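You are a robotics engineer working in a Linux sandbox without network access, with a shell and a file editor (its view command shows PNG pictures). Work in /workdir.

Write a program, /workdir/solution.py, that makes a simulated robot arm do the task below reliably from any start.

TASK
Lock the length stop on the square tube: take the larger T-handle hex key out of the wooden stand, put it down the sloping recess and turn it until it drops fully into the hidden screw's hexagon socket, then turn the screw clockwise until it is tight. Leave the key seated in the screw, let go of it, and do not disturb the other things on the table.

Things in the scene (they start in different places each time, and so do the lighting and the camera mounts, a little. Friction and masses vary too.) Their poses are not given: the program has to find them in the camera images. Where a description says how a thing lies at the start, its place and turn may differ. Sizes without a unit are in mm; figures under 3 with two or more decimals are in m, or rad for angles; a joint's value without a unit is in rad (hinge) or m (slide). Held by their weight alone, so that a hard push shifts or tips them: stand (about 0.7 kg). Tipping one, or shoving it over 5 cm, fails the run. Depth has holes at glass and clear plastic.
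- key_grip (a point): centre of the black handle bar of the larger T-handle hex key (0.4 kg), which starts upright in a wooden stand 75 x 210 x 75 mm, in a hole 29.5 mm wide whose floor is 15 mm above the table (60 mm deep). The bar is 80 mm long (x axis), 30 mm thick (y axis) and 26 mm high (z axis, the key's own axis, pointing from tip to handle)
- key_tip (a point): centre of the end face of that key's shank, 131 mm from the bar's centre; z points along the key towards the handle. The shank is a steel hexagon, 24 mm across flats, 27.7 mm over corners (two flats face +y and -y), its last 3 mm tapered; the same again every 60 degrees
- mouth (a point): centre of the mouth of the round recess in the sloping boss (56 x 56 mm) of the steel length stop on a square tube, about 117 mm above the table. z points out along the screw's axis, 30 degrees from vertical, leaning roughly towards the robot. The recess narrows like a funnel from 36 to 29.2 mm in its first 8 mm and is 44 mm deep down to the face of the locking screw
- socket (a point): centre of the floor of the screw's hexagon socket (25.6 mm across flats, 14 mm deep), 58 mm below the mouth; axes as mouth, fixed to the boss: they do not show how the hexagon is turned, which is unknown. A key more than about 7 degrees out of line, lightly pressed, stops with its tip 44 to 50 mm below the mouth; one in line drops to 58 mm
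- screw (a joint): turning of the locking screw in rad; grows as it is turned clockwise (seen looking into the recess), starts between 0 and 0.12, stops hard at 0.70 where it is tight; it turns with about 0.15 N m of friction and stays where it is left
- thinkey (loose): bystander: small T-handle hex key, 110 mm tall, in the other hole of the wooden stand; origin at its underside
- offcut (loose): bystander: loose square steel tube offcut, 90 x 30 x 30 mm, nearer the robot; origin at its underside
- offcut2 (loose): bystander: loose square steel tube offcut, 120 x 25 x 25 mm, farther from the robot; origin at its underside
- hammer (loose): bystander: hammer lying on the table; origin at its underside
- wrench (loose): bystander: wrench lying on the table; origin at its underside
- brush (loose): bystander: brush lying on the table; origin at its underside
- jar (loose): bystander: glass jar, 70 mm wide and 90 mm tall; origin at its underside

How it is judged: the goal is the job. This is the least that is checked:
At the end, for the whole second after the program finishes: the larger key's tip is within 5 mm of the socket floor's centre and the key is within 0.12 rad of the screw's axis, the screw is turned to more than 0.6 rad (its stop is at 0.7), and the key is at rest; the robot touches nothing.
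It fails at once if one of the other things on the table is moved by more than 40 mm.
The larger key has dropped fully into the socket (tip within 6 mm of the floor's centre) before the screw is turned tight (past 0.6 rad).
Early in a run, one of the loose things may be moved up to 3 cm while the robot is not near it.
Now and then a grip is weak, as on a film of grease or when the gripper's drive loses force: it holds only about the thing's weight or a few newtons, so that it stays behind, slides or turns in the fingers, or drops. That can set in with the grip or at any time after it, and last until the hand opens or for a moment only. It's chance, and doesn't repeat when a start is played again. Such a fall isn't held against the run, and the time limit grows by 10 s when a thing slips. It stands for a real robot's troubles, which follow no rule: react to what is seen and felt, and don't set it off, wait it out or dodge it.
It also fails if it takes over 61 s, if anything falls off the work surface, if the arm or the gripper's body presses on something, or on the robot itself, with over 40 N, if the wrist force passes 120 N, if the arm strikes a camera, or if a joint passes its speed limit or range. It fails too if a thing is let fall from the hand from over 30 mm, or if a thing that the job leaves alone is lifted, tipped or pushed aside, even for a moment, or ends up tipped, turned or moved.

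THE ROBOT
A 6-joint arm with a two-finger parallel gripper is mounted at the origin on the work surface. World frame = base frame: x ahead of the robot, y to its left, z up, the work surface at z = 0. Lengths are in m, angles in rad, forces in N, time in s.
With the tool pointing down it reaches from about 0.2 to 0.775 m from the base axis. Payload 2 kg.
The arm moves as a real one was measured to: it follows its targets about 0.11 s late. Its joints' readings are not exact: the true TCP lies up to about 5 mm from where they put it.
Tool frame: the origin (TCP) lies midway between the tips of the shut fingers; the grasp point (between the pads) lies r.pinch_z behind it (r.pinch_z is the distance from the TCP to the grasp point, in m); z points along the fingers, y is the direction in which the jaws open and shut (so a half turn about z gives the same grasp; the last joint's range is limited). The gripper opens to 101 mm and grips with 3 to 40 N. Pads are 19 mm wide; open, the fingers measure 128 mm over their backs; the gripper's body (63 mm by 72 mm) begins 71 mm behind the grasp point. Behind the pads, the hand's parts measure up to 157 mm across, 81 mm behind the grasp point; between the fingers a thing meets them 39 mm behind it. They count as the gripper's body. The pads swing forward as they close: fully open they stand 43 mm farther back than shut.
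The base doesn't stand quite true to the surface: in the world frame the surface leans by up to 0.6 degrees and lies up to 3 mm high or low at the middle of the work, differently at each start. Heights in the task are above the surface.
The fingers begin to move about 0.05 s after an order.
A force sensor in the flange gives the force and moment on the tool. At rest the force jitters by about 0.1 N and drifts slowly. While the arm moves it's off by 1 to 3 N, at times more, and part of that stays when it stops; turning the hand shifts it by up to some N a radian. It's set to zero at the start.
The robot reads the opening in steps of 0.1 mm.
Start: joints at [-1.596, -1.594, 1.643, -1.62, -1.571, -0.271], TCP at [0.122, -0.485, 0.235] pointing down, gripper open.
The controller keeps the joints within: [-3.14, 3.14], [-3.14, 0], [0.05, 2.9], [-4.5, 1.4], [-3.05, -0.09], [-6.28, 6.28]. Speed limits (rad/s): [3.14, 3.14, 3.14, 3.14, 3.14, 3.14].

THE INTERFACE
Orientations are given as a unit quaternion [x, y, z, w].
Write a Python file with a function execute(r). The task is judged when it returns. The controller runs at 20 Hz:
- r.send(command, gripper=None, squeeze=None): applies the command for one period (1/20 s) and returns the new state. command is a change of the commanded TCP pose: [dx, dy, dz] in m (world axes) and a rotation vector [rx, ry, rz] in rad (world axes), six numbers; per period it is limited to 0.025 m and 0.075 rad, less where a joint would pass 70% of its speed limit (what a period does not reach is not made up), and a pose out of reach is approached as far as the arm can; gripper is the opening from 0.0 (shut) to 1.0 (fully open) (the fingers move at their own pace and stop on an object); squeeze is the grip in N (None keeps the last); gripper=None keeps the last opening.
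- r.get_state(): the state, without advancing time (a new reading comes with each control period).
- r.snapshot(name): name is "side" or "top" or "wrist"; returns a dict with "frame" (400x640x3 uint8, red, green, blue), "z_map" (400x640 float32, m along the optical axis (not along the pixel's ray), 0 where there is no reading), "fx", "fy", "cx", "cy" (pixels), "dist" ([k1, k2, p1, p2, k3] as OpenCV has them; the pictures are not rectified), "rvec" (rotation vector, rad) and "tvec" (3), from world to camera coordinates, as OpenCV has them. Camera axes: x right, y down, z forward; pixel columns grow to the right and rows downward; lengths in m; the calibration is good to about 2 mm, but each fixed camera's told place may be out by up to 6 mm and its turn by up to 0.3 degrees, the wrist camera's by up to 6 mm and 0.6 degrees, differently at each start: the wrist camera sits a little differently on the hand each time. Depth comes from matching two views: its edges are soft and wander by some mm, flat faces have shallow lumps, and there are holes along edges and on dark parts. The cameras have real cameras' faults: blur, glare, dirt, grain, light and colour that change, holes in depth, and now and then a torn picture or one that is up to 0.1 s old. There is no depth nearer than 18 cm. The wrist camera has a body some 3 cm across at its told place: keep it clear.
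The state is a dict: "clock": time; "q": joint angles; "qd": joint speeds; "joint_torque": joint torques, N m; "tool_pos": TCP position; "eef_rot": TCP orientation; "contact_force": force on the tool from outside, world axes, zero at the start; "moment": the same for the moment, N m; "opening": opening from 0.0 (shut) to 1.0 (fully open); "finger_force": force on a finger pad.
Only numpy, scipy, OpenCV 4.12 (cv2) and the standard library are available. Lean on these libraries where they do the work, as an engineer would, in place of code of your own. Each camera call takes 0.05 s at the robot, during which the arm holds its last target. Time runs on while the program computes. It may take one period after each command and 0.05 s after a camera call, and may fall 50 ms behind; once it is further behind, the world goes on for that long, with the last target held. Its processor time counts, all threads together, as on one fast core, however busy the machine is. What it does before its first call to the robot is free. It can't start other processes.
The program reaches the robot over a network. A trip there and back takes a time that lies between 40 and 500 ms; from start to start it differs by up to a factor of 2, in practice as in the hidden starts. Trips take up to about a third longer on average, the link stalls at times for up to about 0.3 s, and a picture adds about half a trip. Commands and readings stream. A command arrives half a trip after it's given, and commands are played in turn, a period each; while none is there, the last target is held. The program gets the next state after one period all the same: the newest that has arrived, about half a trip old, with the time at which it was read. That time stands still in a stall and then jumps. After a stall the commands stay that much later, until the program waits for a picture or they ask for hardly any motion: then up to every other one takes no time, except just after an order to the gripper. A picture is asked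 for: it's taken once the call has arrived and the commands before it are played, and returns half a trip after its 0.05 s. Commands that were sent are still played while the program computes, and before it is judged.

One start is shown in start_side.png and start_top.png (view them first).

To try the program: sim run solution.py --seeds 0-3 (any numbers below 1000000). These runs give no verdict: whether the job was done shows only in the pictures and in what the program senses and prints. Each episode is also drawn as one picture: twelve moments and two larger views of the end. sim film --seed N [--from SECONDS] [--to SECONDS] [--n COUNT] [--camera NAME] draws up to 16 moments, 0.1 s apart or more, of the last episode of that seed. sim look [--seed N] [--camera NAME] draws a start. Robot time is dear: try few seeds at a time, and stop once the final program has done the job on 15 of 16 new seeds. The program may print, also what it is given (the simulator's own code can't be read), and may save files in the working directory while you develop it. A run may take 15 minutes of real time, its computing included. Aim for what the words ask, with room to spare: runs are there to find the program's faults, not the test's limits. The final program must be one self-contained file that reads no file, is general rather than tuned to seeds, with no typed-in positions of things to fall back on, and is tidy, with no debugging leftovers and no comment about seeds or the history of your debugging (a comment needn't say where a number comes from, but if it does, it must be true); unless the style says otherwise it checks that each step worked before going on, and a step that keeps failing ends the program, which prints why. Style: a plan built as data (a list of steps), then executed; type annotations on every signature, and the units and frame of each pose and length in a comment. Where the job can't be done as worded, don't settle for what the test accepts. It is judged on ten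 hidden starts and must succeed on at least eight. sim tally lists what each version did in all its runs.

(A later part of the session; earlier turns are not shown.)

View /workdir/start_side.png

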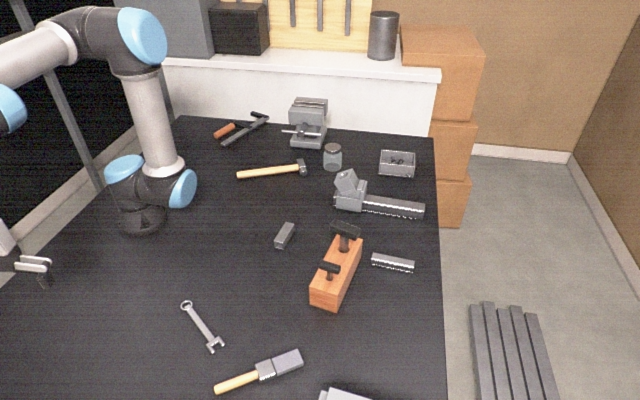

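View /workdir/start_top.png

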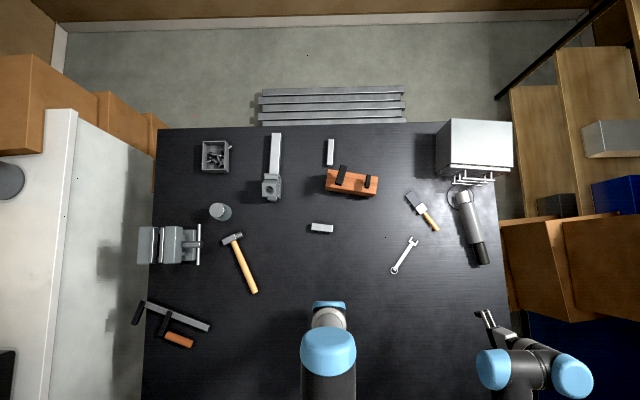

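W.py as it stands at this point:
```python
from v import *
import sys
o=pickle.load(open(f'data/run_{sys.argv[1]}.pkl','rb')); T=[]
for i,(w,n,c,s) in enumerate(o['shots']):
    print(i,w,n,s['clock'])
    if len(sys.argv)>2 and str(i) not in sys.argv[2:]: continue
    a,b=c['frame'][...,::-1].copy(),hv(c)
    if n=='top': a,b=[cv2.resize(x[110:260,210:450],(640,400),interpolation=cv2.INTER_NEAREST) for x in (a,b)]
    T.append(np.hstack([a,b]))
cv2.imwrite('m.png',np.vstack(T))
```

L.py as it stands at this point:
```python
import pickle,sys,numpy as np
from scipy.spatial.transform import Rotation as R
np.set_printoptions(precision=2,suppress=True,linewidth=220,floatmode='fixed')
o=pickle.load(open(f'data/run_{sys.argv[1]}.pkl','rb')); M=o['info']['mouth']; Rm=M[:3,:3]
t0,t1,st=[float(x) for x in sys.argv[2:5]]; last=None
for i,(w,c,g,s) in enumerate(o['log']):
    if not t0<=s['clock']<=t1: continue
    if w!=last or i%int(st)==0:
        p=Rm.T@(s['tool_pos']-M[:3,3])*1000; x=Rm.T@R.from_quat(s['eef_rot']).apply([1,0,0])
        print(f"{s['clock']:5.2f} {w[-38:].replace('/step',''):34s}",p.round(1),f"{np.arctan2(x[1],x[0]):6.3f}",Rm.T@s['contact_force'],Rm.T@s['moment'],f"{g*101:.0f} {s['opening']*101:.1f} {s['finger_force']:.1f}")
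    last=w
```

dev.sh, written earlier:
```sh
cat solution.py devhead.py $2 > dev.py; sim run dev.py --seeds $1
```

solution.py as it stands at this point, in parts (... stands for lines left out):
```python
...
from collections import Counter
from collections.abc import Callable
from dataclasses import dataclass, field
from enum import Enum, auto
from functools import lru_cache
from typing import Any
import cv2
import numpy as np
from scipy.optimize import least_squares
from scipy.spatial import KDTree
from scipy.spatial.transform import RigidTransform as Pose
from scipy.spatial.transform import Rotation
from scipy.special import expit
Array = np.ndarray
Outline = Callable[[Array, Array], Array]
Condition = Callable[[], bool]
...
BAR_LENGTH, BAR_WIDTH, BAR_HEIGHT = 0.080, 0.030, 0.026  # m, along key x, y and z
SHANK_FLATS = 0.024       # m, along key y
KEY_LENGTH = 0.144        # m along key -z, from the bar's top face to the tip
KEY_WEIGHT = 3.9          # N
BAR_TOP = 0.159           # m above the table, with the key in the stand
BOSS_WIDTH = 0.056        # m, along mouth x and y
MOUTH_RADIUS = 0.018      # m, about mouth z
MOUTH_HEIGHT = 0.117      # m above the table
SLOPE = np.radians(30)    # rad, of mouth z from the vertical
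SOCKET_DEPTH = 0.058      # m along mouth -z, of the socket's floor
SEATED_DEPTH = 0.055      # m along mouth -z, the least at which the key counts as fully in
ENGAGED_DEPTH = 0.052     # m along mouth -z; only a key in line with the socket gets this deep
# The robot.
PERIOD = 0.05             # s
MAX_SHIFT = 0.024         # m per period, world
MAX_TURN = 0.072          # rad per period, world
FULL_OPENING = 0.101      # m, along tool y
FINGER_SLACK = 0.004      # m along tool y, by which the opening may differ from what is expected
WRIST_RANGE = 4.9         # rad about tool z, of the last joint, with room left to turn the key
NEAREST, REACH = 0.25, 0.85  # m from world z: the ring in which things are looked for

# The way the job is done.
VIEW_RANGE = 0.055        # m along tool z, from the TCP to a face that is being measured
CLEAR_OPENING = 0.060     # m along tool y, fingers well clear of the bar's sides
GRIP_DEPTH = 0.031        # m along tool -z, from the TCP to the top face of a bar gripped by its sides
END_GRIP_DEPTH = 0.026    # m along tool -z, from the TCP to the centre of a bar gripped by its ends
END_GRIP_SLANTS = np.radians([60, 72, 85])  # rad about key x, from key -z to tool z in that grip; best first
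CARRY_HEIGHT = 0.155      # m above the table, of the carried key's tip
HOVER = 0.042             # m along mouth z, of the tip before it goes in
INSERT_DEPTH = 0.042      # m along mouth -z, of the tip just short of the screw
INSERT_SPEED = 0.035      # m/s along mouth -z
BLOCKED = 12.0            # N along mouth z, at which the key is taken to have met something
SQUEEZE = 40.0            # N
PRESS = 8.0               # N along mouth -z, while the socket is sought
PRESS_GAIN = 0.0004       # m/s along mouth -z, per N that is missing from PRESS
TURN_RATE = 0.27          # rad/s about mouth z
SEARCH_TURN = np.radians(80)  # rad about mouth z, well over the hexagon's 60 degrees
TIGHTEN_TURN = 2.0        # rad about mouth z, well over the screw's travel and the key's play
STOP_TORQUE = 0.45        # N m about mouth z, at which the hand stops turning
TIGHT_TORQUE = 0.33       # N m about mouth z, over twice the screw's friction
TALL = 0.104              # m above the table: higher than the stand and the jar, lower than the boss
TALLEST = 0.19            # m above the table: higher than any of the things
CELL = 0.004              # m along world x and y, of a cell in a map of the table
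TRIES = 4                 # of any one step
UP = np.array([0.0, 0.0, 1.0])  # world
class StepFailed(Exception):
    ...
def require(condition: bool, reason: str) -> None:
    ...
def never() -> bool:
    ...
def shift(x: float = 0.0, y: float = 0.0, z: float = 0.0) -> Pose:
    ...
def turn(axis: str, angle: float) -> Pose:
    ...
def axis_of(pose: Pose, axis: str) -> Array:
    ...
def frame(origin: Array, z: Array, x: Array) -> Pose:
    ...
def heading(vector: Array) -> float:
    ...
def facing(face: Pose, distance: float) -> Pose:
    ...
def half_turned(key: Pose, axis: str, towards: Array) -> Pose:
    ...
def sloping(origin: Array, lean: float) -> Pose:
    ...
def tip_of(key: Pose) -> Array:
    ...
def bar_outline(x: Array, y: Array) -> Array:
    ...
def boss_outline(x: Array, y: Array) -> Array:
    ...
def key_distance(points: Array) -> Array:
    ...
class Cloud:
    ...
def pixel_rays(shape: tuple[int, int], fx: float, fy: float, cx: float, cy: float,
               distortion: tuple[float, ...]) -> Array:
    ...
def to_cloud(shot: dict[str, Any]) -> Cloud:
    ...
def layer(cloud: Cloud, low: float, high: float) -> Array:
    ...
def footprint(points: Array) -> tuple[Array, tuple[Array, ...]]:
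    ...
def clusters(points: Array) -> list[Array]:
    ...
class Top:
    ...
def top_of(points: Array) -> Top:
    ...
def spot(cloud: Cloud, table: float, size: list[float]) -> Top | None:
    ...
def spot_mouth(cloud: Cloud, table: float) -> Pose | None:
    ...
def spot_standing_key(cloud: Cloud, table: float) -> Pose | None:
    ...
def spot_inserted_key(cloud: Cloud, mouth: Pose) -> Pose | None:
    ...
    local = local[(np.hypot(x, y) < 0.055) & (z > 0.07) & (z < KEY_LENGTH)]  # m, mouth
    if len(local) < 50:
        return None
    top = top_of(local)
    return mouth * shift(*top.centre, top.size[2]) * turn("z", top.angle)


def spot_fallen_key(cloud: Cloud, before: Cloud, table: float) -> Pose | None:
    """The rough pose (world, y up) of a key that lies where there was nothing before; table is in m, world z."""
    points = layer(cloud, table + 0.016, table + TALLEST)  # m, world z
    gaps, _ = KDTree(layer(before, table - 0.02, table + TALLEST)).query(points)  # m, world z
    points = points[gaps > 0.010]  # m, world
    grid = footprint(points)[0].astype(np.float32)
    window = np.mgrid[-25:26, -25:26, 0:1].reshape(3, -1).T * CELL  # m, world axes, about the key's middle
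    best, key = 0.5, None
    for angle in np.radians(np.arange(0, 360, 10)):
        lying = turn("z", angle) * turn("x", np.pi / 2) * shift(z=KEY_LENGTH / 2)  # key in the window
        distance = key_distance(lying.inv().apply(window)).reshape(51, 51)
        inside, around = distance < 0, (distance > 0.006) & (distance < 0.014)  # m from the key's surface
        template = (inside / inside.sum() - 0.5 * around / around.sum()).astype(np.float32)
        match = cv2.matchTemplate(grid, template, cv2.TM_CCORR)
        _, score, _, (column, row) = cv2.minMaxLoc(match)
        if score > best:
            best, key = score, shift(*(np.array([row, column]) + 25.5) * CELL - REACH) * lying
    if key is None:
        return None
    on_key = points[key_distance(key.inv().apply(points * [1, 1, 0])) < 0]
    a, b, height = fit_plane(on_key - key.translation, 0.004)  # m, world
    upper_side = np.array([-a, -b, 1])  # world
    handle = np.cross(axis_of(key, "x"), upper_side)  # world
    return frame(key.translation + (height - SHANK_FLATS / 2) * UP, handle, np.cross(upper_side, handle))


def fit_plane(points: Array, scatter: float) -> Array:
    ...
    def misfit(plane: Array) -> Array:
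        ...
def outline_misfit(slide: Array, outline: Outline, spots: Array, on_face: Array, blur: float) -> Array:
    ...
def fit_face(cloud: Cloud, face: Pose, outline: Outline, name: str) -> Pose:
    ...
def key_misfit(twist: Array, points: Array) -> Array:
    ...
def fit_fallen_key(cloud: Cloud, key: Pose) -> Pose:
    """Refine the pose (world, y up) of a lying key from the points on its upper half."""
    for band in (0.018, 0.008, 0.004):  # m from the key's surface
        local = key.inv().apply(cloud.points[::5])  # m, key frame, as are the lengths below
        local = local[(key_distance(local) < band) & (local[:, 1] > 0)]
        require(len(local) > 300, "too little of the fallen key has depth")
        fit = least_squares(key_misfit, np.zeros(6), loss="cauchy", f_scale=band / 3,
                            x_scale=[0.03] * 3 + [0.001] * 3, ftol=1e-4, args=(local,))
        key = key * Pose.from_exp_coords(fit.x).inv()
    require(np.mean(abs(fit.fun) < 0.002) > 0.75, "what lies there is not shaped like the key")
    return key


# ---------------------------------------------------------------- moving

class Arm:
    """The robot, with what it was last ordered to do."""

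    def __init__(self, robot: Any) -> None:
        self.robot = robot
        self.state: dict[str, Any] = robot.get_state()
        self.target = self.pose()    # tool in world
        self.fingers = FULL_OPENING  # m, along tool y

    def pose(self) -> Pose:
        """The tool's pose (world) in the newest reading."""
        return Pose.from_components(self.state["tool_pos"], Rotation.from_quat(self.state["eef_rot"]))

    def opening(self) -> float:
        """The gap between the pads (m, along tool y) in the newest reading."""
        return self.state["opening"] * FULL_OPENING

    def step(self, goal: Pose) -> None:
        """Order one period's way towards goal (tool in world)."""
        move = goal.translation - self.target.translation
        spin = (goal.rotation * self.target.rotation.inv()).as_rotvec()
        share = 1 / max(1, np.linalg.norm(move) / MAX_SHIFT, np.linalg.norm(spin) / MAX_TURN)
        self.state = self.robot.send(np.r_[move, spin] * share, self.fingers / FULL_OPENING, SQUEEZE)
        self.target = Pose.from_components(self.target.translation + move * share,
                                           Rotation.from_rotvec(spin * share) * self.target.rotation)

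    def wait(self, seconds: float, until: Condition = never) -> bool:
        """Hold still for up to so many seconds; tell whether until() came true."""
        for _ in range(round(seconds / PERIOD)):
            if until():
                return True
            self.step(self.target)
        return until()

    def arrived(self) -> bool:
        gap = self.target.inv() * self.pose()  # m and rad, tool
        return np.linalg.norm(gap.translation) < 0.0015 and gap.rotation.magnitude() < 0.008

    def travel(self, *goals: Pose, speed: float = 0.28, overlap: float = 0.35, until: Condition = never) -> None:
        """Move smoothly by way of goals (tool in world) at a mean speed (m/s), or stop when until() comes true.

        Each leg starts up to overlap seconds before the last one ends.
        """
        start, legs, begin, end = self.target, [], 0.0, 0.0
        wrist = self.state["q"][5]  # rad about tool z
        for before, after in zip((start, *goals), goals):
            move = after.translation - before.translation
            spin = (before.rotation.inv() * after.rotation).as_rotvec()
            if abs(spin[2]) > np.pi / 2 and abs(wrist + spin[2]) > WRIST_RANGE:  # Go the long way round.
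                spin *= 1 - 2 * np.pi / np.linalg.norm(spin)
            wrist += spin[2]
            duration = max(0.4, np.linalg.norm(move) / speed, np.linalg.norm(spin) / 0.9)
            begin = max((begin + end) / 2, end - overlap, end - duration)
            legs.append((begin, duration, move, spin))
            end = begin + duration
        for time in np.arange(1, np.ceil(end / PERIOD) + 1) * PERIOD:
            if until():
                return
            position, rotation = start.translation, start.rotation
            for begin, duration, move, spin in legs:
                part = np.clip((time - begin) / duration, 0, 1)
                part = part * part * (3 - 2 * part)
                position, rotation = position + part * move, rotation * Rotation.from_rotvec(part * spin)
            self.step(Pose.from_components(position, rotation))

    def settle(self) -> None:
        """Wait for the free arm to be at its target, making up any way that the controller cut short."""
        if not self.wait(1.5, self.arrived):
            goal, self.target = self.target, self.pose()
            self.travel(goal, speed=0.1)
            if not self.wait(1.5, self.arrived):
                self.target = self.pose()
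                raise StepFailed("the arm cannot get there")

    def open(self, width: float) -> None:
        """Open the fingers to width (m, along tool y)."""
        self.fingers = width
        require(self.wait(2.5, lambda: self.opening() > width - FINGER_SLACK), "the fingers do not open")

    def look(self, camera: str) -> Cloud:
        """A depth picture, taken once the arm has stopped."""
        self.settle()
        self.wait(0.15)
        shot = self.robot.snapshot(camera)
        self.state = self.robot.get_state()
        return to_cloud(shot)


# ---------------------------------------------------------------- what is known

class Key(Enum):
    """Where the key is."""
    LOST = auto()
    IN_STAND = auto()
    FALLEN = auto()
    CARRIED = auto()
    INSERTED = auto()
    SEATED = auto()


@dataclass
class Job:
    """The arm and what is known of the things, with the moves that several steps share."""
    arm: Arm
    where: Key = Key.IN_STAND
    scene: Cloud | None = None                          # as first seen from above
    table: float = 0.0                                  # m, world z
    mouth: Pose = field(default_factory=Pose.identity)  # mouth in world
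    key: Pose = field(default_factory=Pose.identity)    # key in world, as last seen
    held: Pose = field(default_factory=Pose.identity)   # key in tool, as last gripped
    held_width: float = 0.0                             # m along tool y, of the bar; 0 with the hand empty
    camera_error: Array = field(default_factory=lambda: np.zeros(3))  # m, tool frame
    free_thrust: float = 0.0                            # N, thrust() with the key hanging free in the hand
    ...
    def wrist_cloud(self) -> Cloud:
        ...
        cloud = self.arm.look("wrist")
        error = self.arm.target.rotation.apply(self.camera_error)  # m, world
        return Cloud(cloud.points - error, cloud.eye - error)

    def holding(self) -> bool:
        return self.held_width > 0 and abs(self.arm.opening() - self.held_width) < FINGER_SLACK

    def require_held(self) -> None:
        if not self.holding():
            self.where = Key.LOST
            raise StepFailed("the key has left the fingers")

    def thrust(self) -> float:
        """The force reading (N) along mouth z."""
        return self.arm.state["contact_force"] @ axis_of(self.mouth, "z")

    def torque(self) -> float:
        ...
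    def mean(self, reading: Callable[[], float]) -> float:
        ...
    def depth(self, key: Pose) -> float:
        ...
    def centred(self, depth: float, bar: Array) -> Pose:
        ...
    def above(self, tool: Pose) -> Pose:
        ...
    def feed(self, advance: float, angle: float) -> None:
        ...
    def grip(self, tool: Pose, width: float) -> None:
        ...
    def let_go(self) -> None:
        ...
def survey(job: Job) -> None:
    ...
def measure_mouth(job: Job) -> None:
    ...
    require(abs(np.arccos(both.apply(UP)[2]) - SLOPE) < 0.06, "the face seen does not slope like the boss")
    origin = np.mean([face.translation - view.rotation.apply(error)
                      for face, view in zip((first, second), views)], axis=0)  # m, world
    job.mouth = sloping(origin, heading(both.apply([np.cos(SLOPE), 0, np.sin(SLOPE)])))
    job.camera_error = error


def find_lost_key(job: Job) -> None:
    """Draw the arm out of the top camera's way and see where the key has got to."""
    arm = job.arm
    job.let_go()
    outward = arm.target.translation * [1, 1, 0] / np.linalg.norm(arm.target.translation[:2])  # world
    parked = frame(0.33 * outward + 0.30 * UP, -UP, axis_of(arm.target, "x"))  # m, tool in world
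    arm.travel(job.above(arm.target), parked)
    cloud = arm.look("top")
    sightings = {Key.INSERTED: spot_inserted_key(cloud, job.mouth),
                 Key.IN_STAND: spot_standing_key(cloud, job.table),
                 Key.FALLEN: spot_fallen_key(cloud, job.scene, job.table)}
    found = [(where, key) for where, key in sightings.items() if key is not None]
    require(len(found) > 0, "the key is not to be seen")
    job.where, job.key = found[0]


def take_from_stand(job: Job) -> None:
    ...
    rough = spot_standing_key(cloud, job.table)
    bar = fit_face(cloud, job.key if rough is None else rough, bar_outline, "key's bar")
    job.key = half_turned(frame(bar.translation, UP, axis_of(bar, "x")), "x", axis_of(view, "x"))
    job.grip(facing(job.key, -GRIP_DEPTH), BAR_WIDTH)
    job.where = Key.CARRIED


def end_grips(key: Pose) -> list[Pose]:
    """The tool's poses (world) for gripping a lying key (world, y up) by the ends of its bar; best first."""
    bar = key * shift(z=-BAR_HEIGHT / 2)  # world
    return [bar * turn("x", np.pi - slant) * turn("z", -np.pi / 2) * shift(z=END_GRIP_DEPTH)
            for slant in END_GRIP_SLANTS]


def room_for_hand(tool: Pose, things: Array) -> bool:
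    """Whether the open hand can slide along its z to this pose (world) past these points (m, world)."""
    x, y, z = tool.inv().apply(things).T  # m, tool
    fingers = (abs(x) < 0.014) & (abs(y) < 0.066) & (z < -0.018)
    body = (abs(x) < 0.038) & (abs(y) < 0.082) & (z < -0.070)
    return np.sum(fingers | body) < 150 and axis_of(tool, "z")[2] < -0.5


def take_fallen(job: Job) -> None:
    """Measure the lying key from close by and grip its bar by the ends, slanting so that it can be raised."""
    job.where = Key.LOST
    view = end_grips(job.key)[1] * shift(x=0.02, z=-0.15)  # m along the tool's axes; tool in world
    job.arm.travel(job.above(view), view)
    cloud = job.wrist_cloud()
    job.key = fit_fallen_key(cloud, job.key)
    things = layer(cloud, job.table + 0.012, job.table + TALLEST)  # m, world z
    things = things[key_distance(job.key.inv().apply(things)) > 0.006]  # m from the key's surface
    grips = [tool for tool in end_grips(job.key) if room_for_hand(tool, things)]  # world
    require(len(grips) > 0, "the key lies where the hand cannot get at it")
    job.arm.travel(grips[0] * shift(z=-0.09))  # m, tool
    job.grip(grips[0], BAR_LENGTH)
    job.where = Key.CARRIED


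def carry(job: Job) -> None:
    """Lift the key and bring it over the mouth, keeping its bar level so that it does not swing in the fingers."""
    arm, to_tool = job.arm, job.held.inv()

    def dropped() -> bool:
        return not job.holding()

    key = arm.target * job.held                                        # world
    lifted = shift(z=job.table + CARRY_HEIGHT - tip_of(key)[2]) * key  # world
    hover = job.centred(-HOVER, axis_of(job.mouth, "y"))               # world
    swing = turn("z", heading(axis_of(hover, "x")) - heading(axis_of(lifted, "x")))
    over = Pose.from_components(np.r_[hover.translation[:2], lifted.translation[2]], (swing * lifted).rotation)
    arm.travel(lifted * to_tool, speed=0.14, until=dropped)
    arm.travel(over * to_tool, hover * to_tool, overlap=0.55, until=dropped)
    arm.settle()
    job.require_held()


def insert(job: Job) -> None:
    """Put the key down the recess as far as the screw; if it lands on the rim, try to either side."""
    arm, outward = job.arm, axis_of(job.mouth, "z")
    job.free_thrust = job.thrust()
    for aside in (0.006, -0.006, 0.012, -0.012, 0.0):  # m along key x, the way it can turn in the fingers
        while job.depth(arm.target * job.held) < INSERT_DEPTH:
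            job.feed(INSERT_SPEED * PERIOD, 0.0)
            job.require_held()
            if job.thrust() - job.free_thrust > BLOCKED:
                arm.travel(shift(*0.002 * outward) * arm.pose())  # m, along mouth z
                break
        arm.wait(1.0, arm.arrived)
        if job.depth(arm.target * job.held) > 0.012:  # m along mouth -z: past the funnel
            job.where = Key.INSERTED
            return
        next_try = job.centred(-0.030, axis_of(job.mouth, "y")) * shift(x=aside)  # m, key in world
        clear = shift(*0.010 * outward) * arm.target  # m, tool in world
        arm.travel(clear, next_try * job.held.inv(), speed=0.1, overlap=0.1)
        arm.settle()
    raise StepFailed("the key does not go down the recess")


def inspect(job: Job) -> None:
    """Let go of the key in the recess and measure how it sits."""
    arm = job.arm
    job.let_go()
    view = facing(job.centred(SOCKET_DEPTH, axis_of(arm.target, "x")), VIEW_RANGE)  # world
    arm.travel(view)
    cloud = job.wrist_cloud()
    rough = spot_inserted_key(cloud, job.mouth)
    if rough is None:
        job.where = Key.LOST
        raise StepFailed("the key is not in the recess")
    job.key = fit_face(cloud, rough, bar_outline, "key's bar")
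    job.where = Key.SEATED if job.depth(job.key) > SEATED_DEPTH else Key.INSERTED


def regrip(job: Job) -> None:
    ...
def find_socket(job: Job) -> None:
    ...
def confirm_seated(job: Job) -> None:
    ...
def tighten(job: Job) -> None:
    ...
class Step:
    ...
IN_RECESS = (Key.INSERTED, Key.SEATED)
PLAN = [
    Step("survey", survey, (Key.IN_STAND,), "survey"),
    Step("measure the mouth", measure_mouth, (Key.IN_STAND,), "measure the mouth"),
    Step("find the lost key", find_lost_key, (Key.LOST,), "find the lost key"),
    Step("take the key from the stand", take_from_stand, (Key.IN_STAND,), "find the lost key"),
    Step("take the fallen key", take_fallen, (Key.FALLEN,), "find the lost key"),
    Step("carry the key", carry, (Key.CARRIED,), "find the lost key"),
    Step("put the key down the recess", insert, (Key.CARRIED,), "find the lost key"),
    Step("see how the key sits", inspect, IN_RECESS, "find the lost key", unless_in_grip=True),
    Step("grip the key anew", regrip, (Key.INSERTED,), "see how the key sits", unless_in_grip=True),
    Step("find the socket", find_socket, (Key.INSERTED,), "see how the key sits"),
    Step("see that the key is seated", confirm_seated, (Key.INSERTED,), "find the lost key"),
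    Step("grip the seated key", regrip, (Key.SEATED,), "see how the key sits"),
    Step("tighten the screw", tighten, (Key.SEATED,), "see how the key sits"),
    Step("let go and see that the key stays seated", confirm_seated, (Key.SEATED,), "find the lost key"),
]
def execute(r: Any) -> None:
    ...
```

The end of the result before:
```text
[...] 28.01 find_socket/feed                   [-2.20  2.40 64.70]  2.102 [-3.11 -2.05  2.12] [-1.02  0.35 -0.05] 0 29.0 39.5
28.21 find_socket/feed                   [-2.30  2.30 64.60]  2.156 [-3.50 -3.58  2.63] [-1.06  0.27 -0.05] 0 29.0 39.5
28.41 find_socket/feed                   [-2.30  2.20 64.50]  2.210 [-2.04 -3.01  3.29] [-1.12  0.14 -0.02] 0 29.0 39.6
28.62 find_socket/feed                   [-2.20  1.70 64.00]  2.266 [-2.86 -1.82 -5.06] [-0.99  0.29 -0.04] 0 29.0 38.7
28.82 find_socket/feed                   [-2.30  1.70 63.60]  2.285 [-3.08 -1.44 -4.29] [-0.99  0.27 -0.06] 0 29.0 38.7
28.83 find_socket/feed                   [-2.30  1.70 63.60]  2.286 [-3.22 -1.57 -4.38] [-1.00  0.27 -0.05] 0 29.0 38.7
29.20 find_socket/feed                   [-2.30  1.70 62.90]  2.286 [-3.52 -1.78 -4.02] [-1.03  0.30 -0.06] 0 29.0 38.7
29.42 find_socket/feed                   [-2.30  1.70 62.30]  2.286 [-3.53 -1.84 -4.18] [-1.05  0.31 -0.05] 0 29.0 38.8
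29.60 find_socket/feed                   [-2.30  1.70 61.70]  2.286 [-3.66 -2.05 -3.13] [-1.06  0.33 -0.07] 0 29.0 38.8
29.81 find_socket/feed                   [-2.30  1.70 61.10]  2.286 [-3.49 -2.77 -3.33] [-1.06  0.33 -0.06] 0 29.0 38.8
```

```bash
cd /workdir; python3 - <<'E'
s=open('solution.py').read()
def rep(a,b):
    global s
    assert s.count(a)==1,a
    s=s.replace(a,b)
def sub(a,b,new):
    global s
    i=s.index(a); j=s.index(b,i); s=s[:i]+new+s[j:]
rep("NEAREST, REACH = 0.25, 0.85  # m from world z: the ring in which things are looked for",
"HAND_LENGTH = 0.333       # m along tool -z, from the TCP to the wrist's centre\nNEAREST, REACH = 0.22, 0.85  # m from world z: the ring in which things are looked for and the wrist may be")
rep("INSERT_SPEED = 0.035      # m/s along mouth -z\nBLOCKED = 12.0 ","APPROACH_SPEED = 0.045    # m/s along mouth -z, until the tip is near the mouth\nINSERT_SPEED = 0.018      # m/s along mouth -z, from there on\nBLOCKED = 15.0 ")
rep('''def spot_fallen_key(cloud: Cloud, before: Cloud, table: float) -> Pose | None:
    """The rough pose (world, y up) of a key that lies where there was nothing before; table is in m, world z."""
    points = layer(cloud, table + 0.016, table + TALLEST)  # m, world z
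''','''def spot_fallen_key(cloud: Cloud, before: Cloud, table: float, lost_at: Array) -> Pose | None:
    """The rough pose (world, y up) of a key that lies where there was nothing before.

    It is looked for around lost_at (m, world); table is in m, world z.
    """
    points = layer(cloud, table + 0.016, table + TALLEST)  # m, world z
    points = points[np.linalg.norm((points - lost_at)[:, :2], axis=1) < 0.33]  # m, world x and y
''')
sub("def find_lost_key(","    sightings = {",'''def find_lost_key(job: Job) -> None:
    """Swing the arm out of the top camera's way and see where the key has got to."""
    arm = job.arm
    job.let_go()
    aside = turn("z", heading(job.lost_at) - 0.9).apply([0.40, 0, 0.30])  # m, world
    arm.travel(job.above(arm.target), frame(aside, -UP, axis_of(arm.target, "x")))
    cloud = arm.look("top")
''')
rep("spot_fallen_key(cloud, job.scene, job.table)}","spot_fallen_key(cloud, job.scene, job.table, job.lost_at)}")
rep("    free_thrust: float = 0.0 ","    lost_at: Array = field(default_factory=lambda: np.zeros(3))       # m, world, where the key went missing\n    free_thrust: float = 0.0 ")
rep('''    def require_held(self) -> None:
        if not self.holding():
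            self.where = Key.LOST
            raise StepFailed("the key has left the fingers")
''','''    def require_key(self, there: bool, reason: str) -> None:
        """Unless the key is there, count it as lost near the hand and fail the step."""
        if not there:
            self.where, self.lost_at = Key.LOST, self.arm.target.translation
            raise StepFailed(reason)

    def require_held(self) -> None:
        self.require_key(self.holding(), "the key has left the fingers")
''')
rep('''    if rough is None:
        job.where = Key.LOST
        raise StepFailed("the key is not in the recess")
''','''    job.require_key(rough is not None, "the key is not in the recess")
''')
sub("def end_grips(","def carry(",'''def end_grips(key: Pose) -> list[Pose]:
    """The tool's poses (world) for gripping a lying key (world, y up) by the ends of its bar; best first."""
    bar = key * shift(z=-BAR_HEIGHT / 2)  # world
    grips = [bar * turn("x", np.pi - slant) * turn("z", -np.pi / 2) * shift(z=END_GRIP_DEPTH)
             for slant in END_GRIP_SLANTS]  # world
    return [tool for tool in grips
            if NEAREST < np.linalg.norm(tool.apply([0, 0, -HAND_LENGTH])[:2]) < REACH
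            and axis_of(tool, "z") @ UP < -0.5]


def room_for_hand(tool: Pose, things: Array) -> bool:
    """Whether the open hand can slide along its z to this pose (world) past these points (m, world)."""
    x, y, z = tool.inv().apply(things).T
    fingers = (abs(x) < 0.014) & (abs(y) < 0.066) & (z < -0.018)  # m, tool
    body = (abs(x) < 0.038) & (abs(y) < 0.082) & (z < -0.070)     # m, tool
    return np.sum(fingers | body) < 150


def take_fallen(job: Job) -> None:
    """Measure the lying key from close by and grip its bar by the ends, slanting so that it can be raised."""
    job.where = Key.LOST
    grips = end_grips(job.key)
    require(len(grips) > 0, "the key lies out of the arm's reach")
    view = grips[-1] * shift(x=0.02, z=-0.15)  # m along the tool's axes; tool in world
    job.arm.travel(job.above(view), view)
    cloud = job.wrist_cloud()
    job.key = fit_fallen_key(cloud, job.key)
    things = layer(cloud, job.table + 0.012, job.table + TALLEST)  # m, world z
    things = things[key_distance(job.key.inv().apply(things)) > 0.006]  # m from the key's surface
    grips = [tool for tool in end_grips(job.key) if room_for_hand(tool, things)]
    require(len(grips) > 0, "the key lies where the hand cannot get at it")
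    job.arm.travel(grips[0] * shift(z=-0.09))  # m, tool
    job.grip(grips[0], BAR_LENGTH)
    job.where = Key.CARRIED


''')
sub("    job.free_thrust = job.thrust()\n    for aside","        arm.wait(1.0, arm.arrived)",'''    job.free_thrust = job.thrust()

    def yielding() -> bool:
        return job.thrust() - job.free_thrust < BLOCKED

    for aside in (0.006, -0.006, 0.012, -0.012, 0.0):  # m along key x, the way it can turn in the fingers
        while (depth := job.depth(arm.target * job.held)) < INSERT_DEPTH:
            job.feed((APPROACH_SPEED if depth < -0.005 else INSERT_SPEED) * PERIOD, 0.0)  # m, along mouth -z
            job.require_held()
            if not arm.wait(0.5, yielding):
                arm.travel(shift(*0.002 * outward) * arm.pose())  # m, along mouth z
                break
''')
open('solution.py','w').write(s)
E
python3 - <<'E'
import pickle,sys; sys.path.insert(0,'/workdir')
import solution as S
from solution import *
np.set_printoptions(precision=3,suppress=True)
mm=cv2.minMaxLoc; sc_=[]
def spy(m):
    r=mm(m); sc_.append(r[1]); return r
S.cv2.minMaxLoc=spy
for f in ['604_067','520_140','482_026','516_160']:
    o=pickle.load(open(f'/workdir/data/run_{f}.pkl','rb')); sc=to_cloud(o['shots'][0][2]); at=[s['tool_pos'] for w,c,g,s in o['log'] if w.startswith('carry')][-1]
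    for w,n,c,s in o['shots']:
        if w.startswith('find_lost'):
            sc_.clear(); k=spot_fallen_key(to_cloud(c),sc,o['info']['table'],at); print(f,at,round(max(sc_),2),k is not None and (k.translation,len(end_grips(k))))
E
```

```text
604_067 [ 0.54  -0.101  0.268] 0.87 (array([ 0.556, -0.004,  0.031]), 3)
604_067 [ 0.54  -0.101  0.268] 0.89 (array([ 0.56 , -0.004,  0.027]), 3)
604_067 [ 0.54  -0.101  0.268] 0.92 (array([ 0.56 , -0.004,  0.024]), 3)
604_067 [ 0.54  -0.101  0.268] 0.92 (array([ 0.56 , -0.004,  0.026]), 3)
604_067 [ 0.54  -0.101  0.268] 0.93 (array([ 0.56 , -0.004,  0.028]), 3)
604_067 [ 0.54  -0.101  0.268] 0.86 (array([ 0.56 , -0.004,  0.028]), 3)
520_140 [0.425 0.166 0.237] 0.89 (array([0.409, 0.011, 0.054]), 3)
482_026 [ 0.405 -0.015  0.252] 0.38 False
482_026 [ 0.405 -0.015  0.252] 0.99 (array([ 0.252, -0.044,  0.018]), 1)
516_160 [ 0.44  -0.145  0.252] 0.32 False
```

```bash
cd /workdir; sed -i 's/best, key = 0.5, None/best, key = 0.6, None/' solution.py; bash dev.sh 13,15 drop_b.py
```

```text
seed 13: ran (49.11 s, 0.78 s of it while the program computed)
  peaks (forces smoothed over 0.04 s; joint_speed as a share of its limit): {'wrist_N': 28.42, 'joint_speed': 0.52}
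  printed:
    drop at 44
    12.6 s, put the key down the recess: the key has left the fingers
    Done: the screw stopped the key at 0.89 N m, and the key's tip is 58.2 mm below the mouth.
    log 482_026 cam [0.0014 0.0047 0.    ]
    weak ('carry', 12.28, 0) ('carry', 12.43, 0) ('carry', 12.53, 0) 6
seed 15: stopped at 61.00 s: out of time (61.0 s, 0.56 s of it while the program computed)
  peaks (forces smoothed over 0.04 s; joint_speed as a share of its limit): {'wrist_N': 84.85, 'joint_speed': 0.63}
  printed:
    drop at 44
    13.6 s, carry the key: the key has left the fingers
    39.6 s, put the key down the recess: the key does not go down the recess
    55.5 s, put the key down the recess: the key does not go down the recess
    log 586_193 cam [ 0.0013 -0.0048  0.    ]
    weak ('carry', 13.31, 0) ('carry', 13.45, 0) ('carry', 13.56, 0) 6
seed 13 drawn, picture: /workdir/pics/film_23_13.png
seed 15 drawn, picture: /workdir/pics/film_23_15.png
2 run
```

```bash
cd /workdir; python3 W.py 586_193 4 5; python3 L.py 586_193 17.5 32 5; sim film --seed 15 --from 18 --to 29 --n 12 --camera wrist
```

View /workdir/pics/film_23_15.png

```text
0 survey/look top 0.2917
1 measure_mouth/look wrist 3.925
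2 measure_mouth/look wrist 6.4
3 take_from_stand/wrist_cloud/look wrist 8.9667
4 find_lost_key/look top 17.125
5 take_fallen/wrist_cloud/look wrist 19.6167
17.52 take_fallen/travel                 [ 24.30 436.80 224.50]  1.638 [-0.85  2.12 -0.56] [0.10 0.01 0.05] 101 101.0 0.0
17.73 take_fallen/travel                 [ 30.60 402.60 222.40]  1.727 [-0.02  1.29  1.19] [0.10 0.01 0.06] 101 101.0 0.0
17.97 take_fallen/travel                 [ 44.30 329.00 218.10]  1.921 [-1.07  0.01  3.86] [0.05 0.01 0.03] 101 101.0 0.0
18.23 take_fallen/travel                 [ 63.10 228.90 212.10]  2.201 [ 0.74  0.88 -0.98] [ 0.03  0.02 -0.01] 101 101.0 0.0
18.47 take_fallen/travel                 [ 81.90 131.10 206.50]  2.495 [0.97 0.07 0.61] [-0.01  0.03 -0.03] 101 101.0 0.0
18.73 take_fallen/travel                 [ 99.40  41.20 201.50]  2.784 [1.07 0.30 1.28] [-0.05  0.03 -0.05] 101 101.0 0.0
18.97 take_fallen/travel                 [124.90 -16.80 172.30]  2.976 [3.10 1.48 2.96] [-0.13  0.04 -0.07] 101 101.0 0.0
19.07 llen/wrist_cloud/look/settle/wait  [142.60 -29.20 146.10]  3.018 [ 3.17  0.31 -0.49] [-0.16  0.01 -0.09] 101 101.0 0.0
19.21 llen/wrist_cloud/look/settle/wait  [156.90 -34.10 124.40]  3.037 [2.75 1.75 1.63] [-0.04  0.04 -0.01] 101 101.0 0.0
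19.32 take_fallen/wrist_cloud/look/wait  [157.90 -34.70 122.10]  3.038 [3.17 0.64 2.91] [-0.03  0.09  0.02] 101 101.0 0.0
19.71 take_fallen/travel                 [157.90 -34.80 121.80]  3.038 [2.49 0.44 2.99] [-0.02  0.09  0.02] 101 101.0 0.0
19.96 take_fallen/travel                 [167.90 -35.30 116.30]  3.040 [-0.22 -0.02  3.62] [-0.01  0.22  0.02] 101 101.0 0.0
20.21 take_fallen/travel                 [218.90 -36.80  93.40]  3.052 [4.11 1.22 1.06] [-0.08 -0.79 -0.00] 101 101.0 0.0
20.25 take_fallen/grip/travel            [225.90 -36.90  90.60]  3.053 [4.36 0.15 1.07] [-0.10 -0.95 -0.02] 101 101.0 0.0
20.46 take_fallen/grip/travel            [236.00 -37.00  85.00]  3.053 [2.44 0.66 0.99] [-0.08 -0.75 -0.03] 101 101.0 0.0
20.71 take_fallen/grip/travel            [236.70 -36.20  62.10]  3.052 [2.17 1.26 2.52] [-0.09 -0.71 -0.02] 101 101.0 0.0
20.96 take_fallen/grip/travel            [238.40 -34.60  26.30]  3.052 [2.28 0.60 0.69] [-0.08 -0.70 -0.01] 101 101.0 0.0
21.16 take_fallen/grip/settle/wait       [239.50 -33.60   3.70]  3.052 [3.09 2.32 1.52] [-0.09 -0.69 -0.01] 101 101.0 0.0
21.21 take_fallen/grip/settle/wait       [239.70 -33.40   0.40]  3.052 [1.94 1.52 1.02] [-0.09 -0.71 -0.01] 101 101.0 0.0
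21.31 take_fallen/grip/wait              [239.80 -33.30  -2.50]  3.052 [1.45 1.00 1.66] [-0.10 -0.73 -0.03] 0 101.0 0.0
21.44 take_fallen/grip/wait              [239.70 -33.30  -3.10]  3.052 [1.46 1.26 1.78] [-0.11 -0.71 -0.03] 0 99.3 0.0
21.72 carry/travel                       [239.40 -33.70  -2.70]  3.052 [ 3.53  3.58 18.58] [ 1.07 -1.37 -0.02] 0 79.0 43.5
21.97 carry/travel                       [237.70 -33.10   1.40]  3.053 [ 5.36  0.98 -3.78] [-0.15 -1.76 -0.06] 0 78.6 55.9
22.20 carry/travel                       [222.50 -33.20  27.60]  3.053 [ 4.77  1.70 -2.99] [-0.15 -1.55 -0.03] 0 78.6 55.9
22.46 carry/travel                       [196.30 -33.40  72.50]  3.053 [ 3.88  0.36 -1.45] [-0.16 -1.44 -0.03] 0 78.6 55.9
22.70 carry/travel                       [175.20 -33.50 108.90]  3.053 [ 4.47  1.16 -2.05] [-0.14 -1.42 -0.03] 0 78.6 55.9
22.96 carry/travel                       [162.90 -32.20 118.80]  3.057 [6.43 0.07 0.01] [-0.27 -2.02 -0.03] 0 78.6 55.9
23.22 carry/travel                       [ 93.20 -13.10  79.50]  3.108 [ 6.43 -1.18 -3.47] [-0.02 -1.41  0.02] 0 78.6 55.9
23.47 carry/travel                       [45.30 -0.30 71.50]  3.139 [ 2.76  0.36 -3.69] [ 0.03 -0.96  0.03] 0 78.6 56.0
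23.72 carry/travel                       [ 35.70  -0.20 103.80] -3.141 [3.33 1.65 0.73] [-0.01 -0.12  0.03] 0 78.6 56.0
23.96 carry/travel                       [ 27.80  -0.00 136.50] -3.141 [ 3.39 -0.00 -1.04] [-0.01  0.77  0.01] 0 78.6 56.0
24.17 carry/settle/wait                  [ 23.40   0.10 155.00]  3.141 [ 2.22  0.32 -1.06] [-0.03  1.31  0.01] 0 78.6 56.0
24.22 carry/settle/wait                  [ 22.90   0.10 157.10]  3.141 [ 3.17  1.30 -0.72] [-0.03  1.36 -0.01] 0 78.6 56.0
24.36 insert/feed                        [ 22.60   0.10 159.30]  3.141 [4.54 0.67 0.23] [-0.04  1.42  0.01] 0 78.6 56.0
24.46 insert/feed                        [ 22.60   0.00 159.60]  3.141 [4.07 0.93 0.54] [-0.03  1.35 -0.00] 0 78.6 56.0
24.72 insert/feed                        [ 22.60   0.00 150.80]  3.142 [ 2.97  0.44 -0.94] [-0.03  1.41  0.00] 0 78.6 56.0
24.96 insert/feed                        [ 22.60   0.00 139.90]  3.141 [2.60 1.65 0.14] [-0.03  1.43 -0.05] 0 78.6 56.0
25.20 insert/feed                        [ 22.60   0.00 129.10]  3.141 [ 2.62 -0.05  0.09] [-0.03  1.44  0.01] 0 78.6 56.0
25.47 insert/feed                        [ 22.70   0.10 119.80]  3.141 [ 2.70  0.80 -0.22] [-0.03  1.43 -0.03] 0 78.6 56.0
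25.72 insert/feed                        [ 22.70   0.00 115.20]  3.141 [3.09 0.86 0.58] [-0.09  1.27 -0.03] 0 78.6 56.1
25.87 insert/wait                        [ 22.90  -0.10 114.30]  3.141 [-0.03  1.97 28.15] [ 0.47 -5.35  0.37] 0 78.6 57.6
25.96 insert/wait                        [ 23.00  -0.20 113.80]  3.141 [-1.88  2.74 42.05] [ 0.77 -8.61  0.52] 0 78.6 58.2
26.21 insert/wait                        [ 23.00  -0.20 113.60]  3.142 [-2.42  3.05 45.03] [ 0.90 -9.46  0.61] 0 78.6 58.4
26.36 insert/travel                      [ 23.00  -0.30 113.60]  3.142 [-2.28  2.80 45.02] [ 0.86 -9.44  0.60] 0 78.6 58.4
26.44 insert/travel                      [ 23.00  -0.30 113.60] -3.142 [-2.67  2.72 44.91] [ 0.86 -9.42  0.60] 0 78.6 58.4
26.71 insert/travel                      [ 22.90  -0.20 114.50] -3.141 [ 1.00  1.86 14.45] [ 0.38 -2.00  0.27] 0 78.6 56.8
26.96 insert/travel                      [ 23.10  -0.20 116.10]  3.141 [ 2.58  0.62 -1.10] [-0.02  1.48 -0.02] 0 78.6 56.0
27.20 insert/travel                      [ 23.10  -0.10 123.60]  3.142 [ 3.18  0.50 -0.29] [-0.04  1.46 -0.03] 0 78.6 56.0
27.44 insert/settle/wait                 [ 22.80   3.60 139.10]  3.141 [3.11 1.07 1.15] [-0.01  1.40 -0.01] 0 78.6 56.0
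27.66 insert/feed                        [ 22.60   5.90 147.60]  3.142 [ 3.65  0.77 -0.00] [-0.02  1.39  0.01] 0 78.6 56.0
27.69 insert/feed                        [ 22.60   6.00 147.70] -3.142 [ 3.73  0.35 -0.28] [-0.02  1.41  0.01] 0 78.6 56.0
27.97 insert/feed                        [ 22.60   6.00 144.20] -3.142 [3.22 1.43 0.92] [-0.03  1.37 -0.03] 0 78.6 56.0
28.22 insert/feed                        [ 22.70   6.00 133.60]  3.141 [ 4.36  1.18 -0.12] [-0.02  1.44 -0.03] 0 78.6 56.0
28.45 insert/feed                        [ 22.70   6.00 123.10]  3.141 [ 3.13  2.30 -0.69] [-0.02  1.49 -0.03] 0 78.6 56.0
28.70 insert/feed                        [ 22.90   6.00 117.70]  3.141 [ 2.37  1.41 14.63] [ 0.16 -1.89  0.12] 0 78.6 56.7
28.75 insert/wait                        [ 23.00   5.90 117.50]  3.141 [ 1.02  1.90 22.52] [ 0.35 -3.89  0.23] 0 78.6 57.2
28.96 insert/wait                        [ 23.40   5.80 116.60]  3.141 [-1.73  3.68 53.71] [  1.10 -11.98   0.76] 0 78.6 58.8
29.21 insert/wait                        [ 23.30   5.70 116.50]  3.142 [-1.66  4.57 55.83] [  1.20 -12.55   0.81] 0 78.6 58.9
29.26 insert/travel                      [ 23.30   5.70 116.50]  3.141 [-1.35  4.33 56.04] [  1.18 -12.56   0.81] 0 78.6 58.9
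29.46 insert/travel                      [ 23.30   5.70 116.70] -3.142 [-0.95  3.90 48.10] [  1.07 -10.63   0.74] 0 78.6 58.5
29.71 insert/travel                      [ 23.30   5.80 118.10]  3.142 [2.36 3.00 5.62] [0.35 0.06 0.29] 0 78.6 56.4
29.96 insert/travel                      [ 23.50   5.80 121.60]  3.141 [ 3.94  0.15 -0.25] [-0.04  1.44  0.02] 0 78.6 56.0
30.22 insert/travel                      [ 23.30   3.30 132.00]  3.141 [ 3.71  1.69 -1.54] [0.02 1.44 0.03] 0 78.6 56.0
30.36 insert/settle/wait                 [ 22.90  -2.10 141.30]  3.141 [3.32 1.54 0.05] [-0.05  1.38 -0.08] 0 78.6 56.0
30.47 insert/settle/wait                 [ 22.60  -5.20 146.40] -3.141 [ 4.00  0.55 -0.73] [-0.07  1.29 -0.07] 0 78.6 56.0
30.55 insert/feed                        [ 22.60  -5.90 147.50] -3.141 [ 3.87  1.37 -0.72] [-0.04  1.38 -0.05] 0 78.6 56.0
30.71 insert/feed                        [ 22.50  -5.90 146.90] -3.141 [3.36 1.20 0.66] [-0.03  1.34 -0.00] 0 78.6 56.0
30.97 insert/feed                        [ 22.60  -6.00 136.20]  3.141 [3.27 1.58 0.75] [-0.03  1.45 -0.01] 0 78.6 56.0
31.21 insert/feed                        [ 22.70  -6.00 125.30]  3.141 [3.31 0.72 0.26] [-0.05  1.45 -0.01] 0 78.6 56.0
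31.47 insert/feed                        [ 22.70  -6.00 117.90]  3.141 [3.78 0.88 0.32] [-0.03  1.44 -0.03] 0 78.6 56.0
31.72 insert/feed                        [ 22.80  -6.00 114.60]  3.141 [ 0.19  3.06 22.17] [ 0.42 -3.68  0.52] 0 78.6 57.1
31.76 insert/wait                        [ 22.90  -6.00 114.40]  3.141 [-0.58  3.51 28.98] [ 0.56 -5.26  0.68] 0 78.6 57.5
31.96 insert/wait                        [ 23.00  -6.00 113.80]  3.142 [-2.92  5.33 46.48] [ 1.00 -9.57  1.20] 0 78.6 58.4
picture: /workdir/pics/part_0_15.png
```

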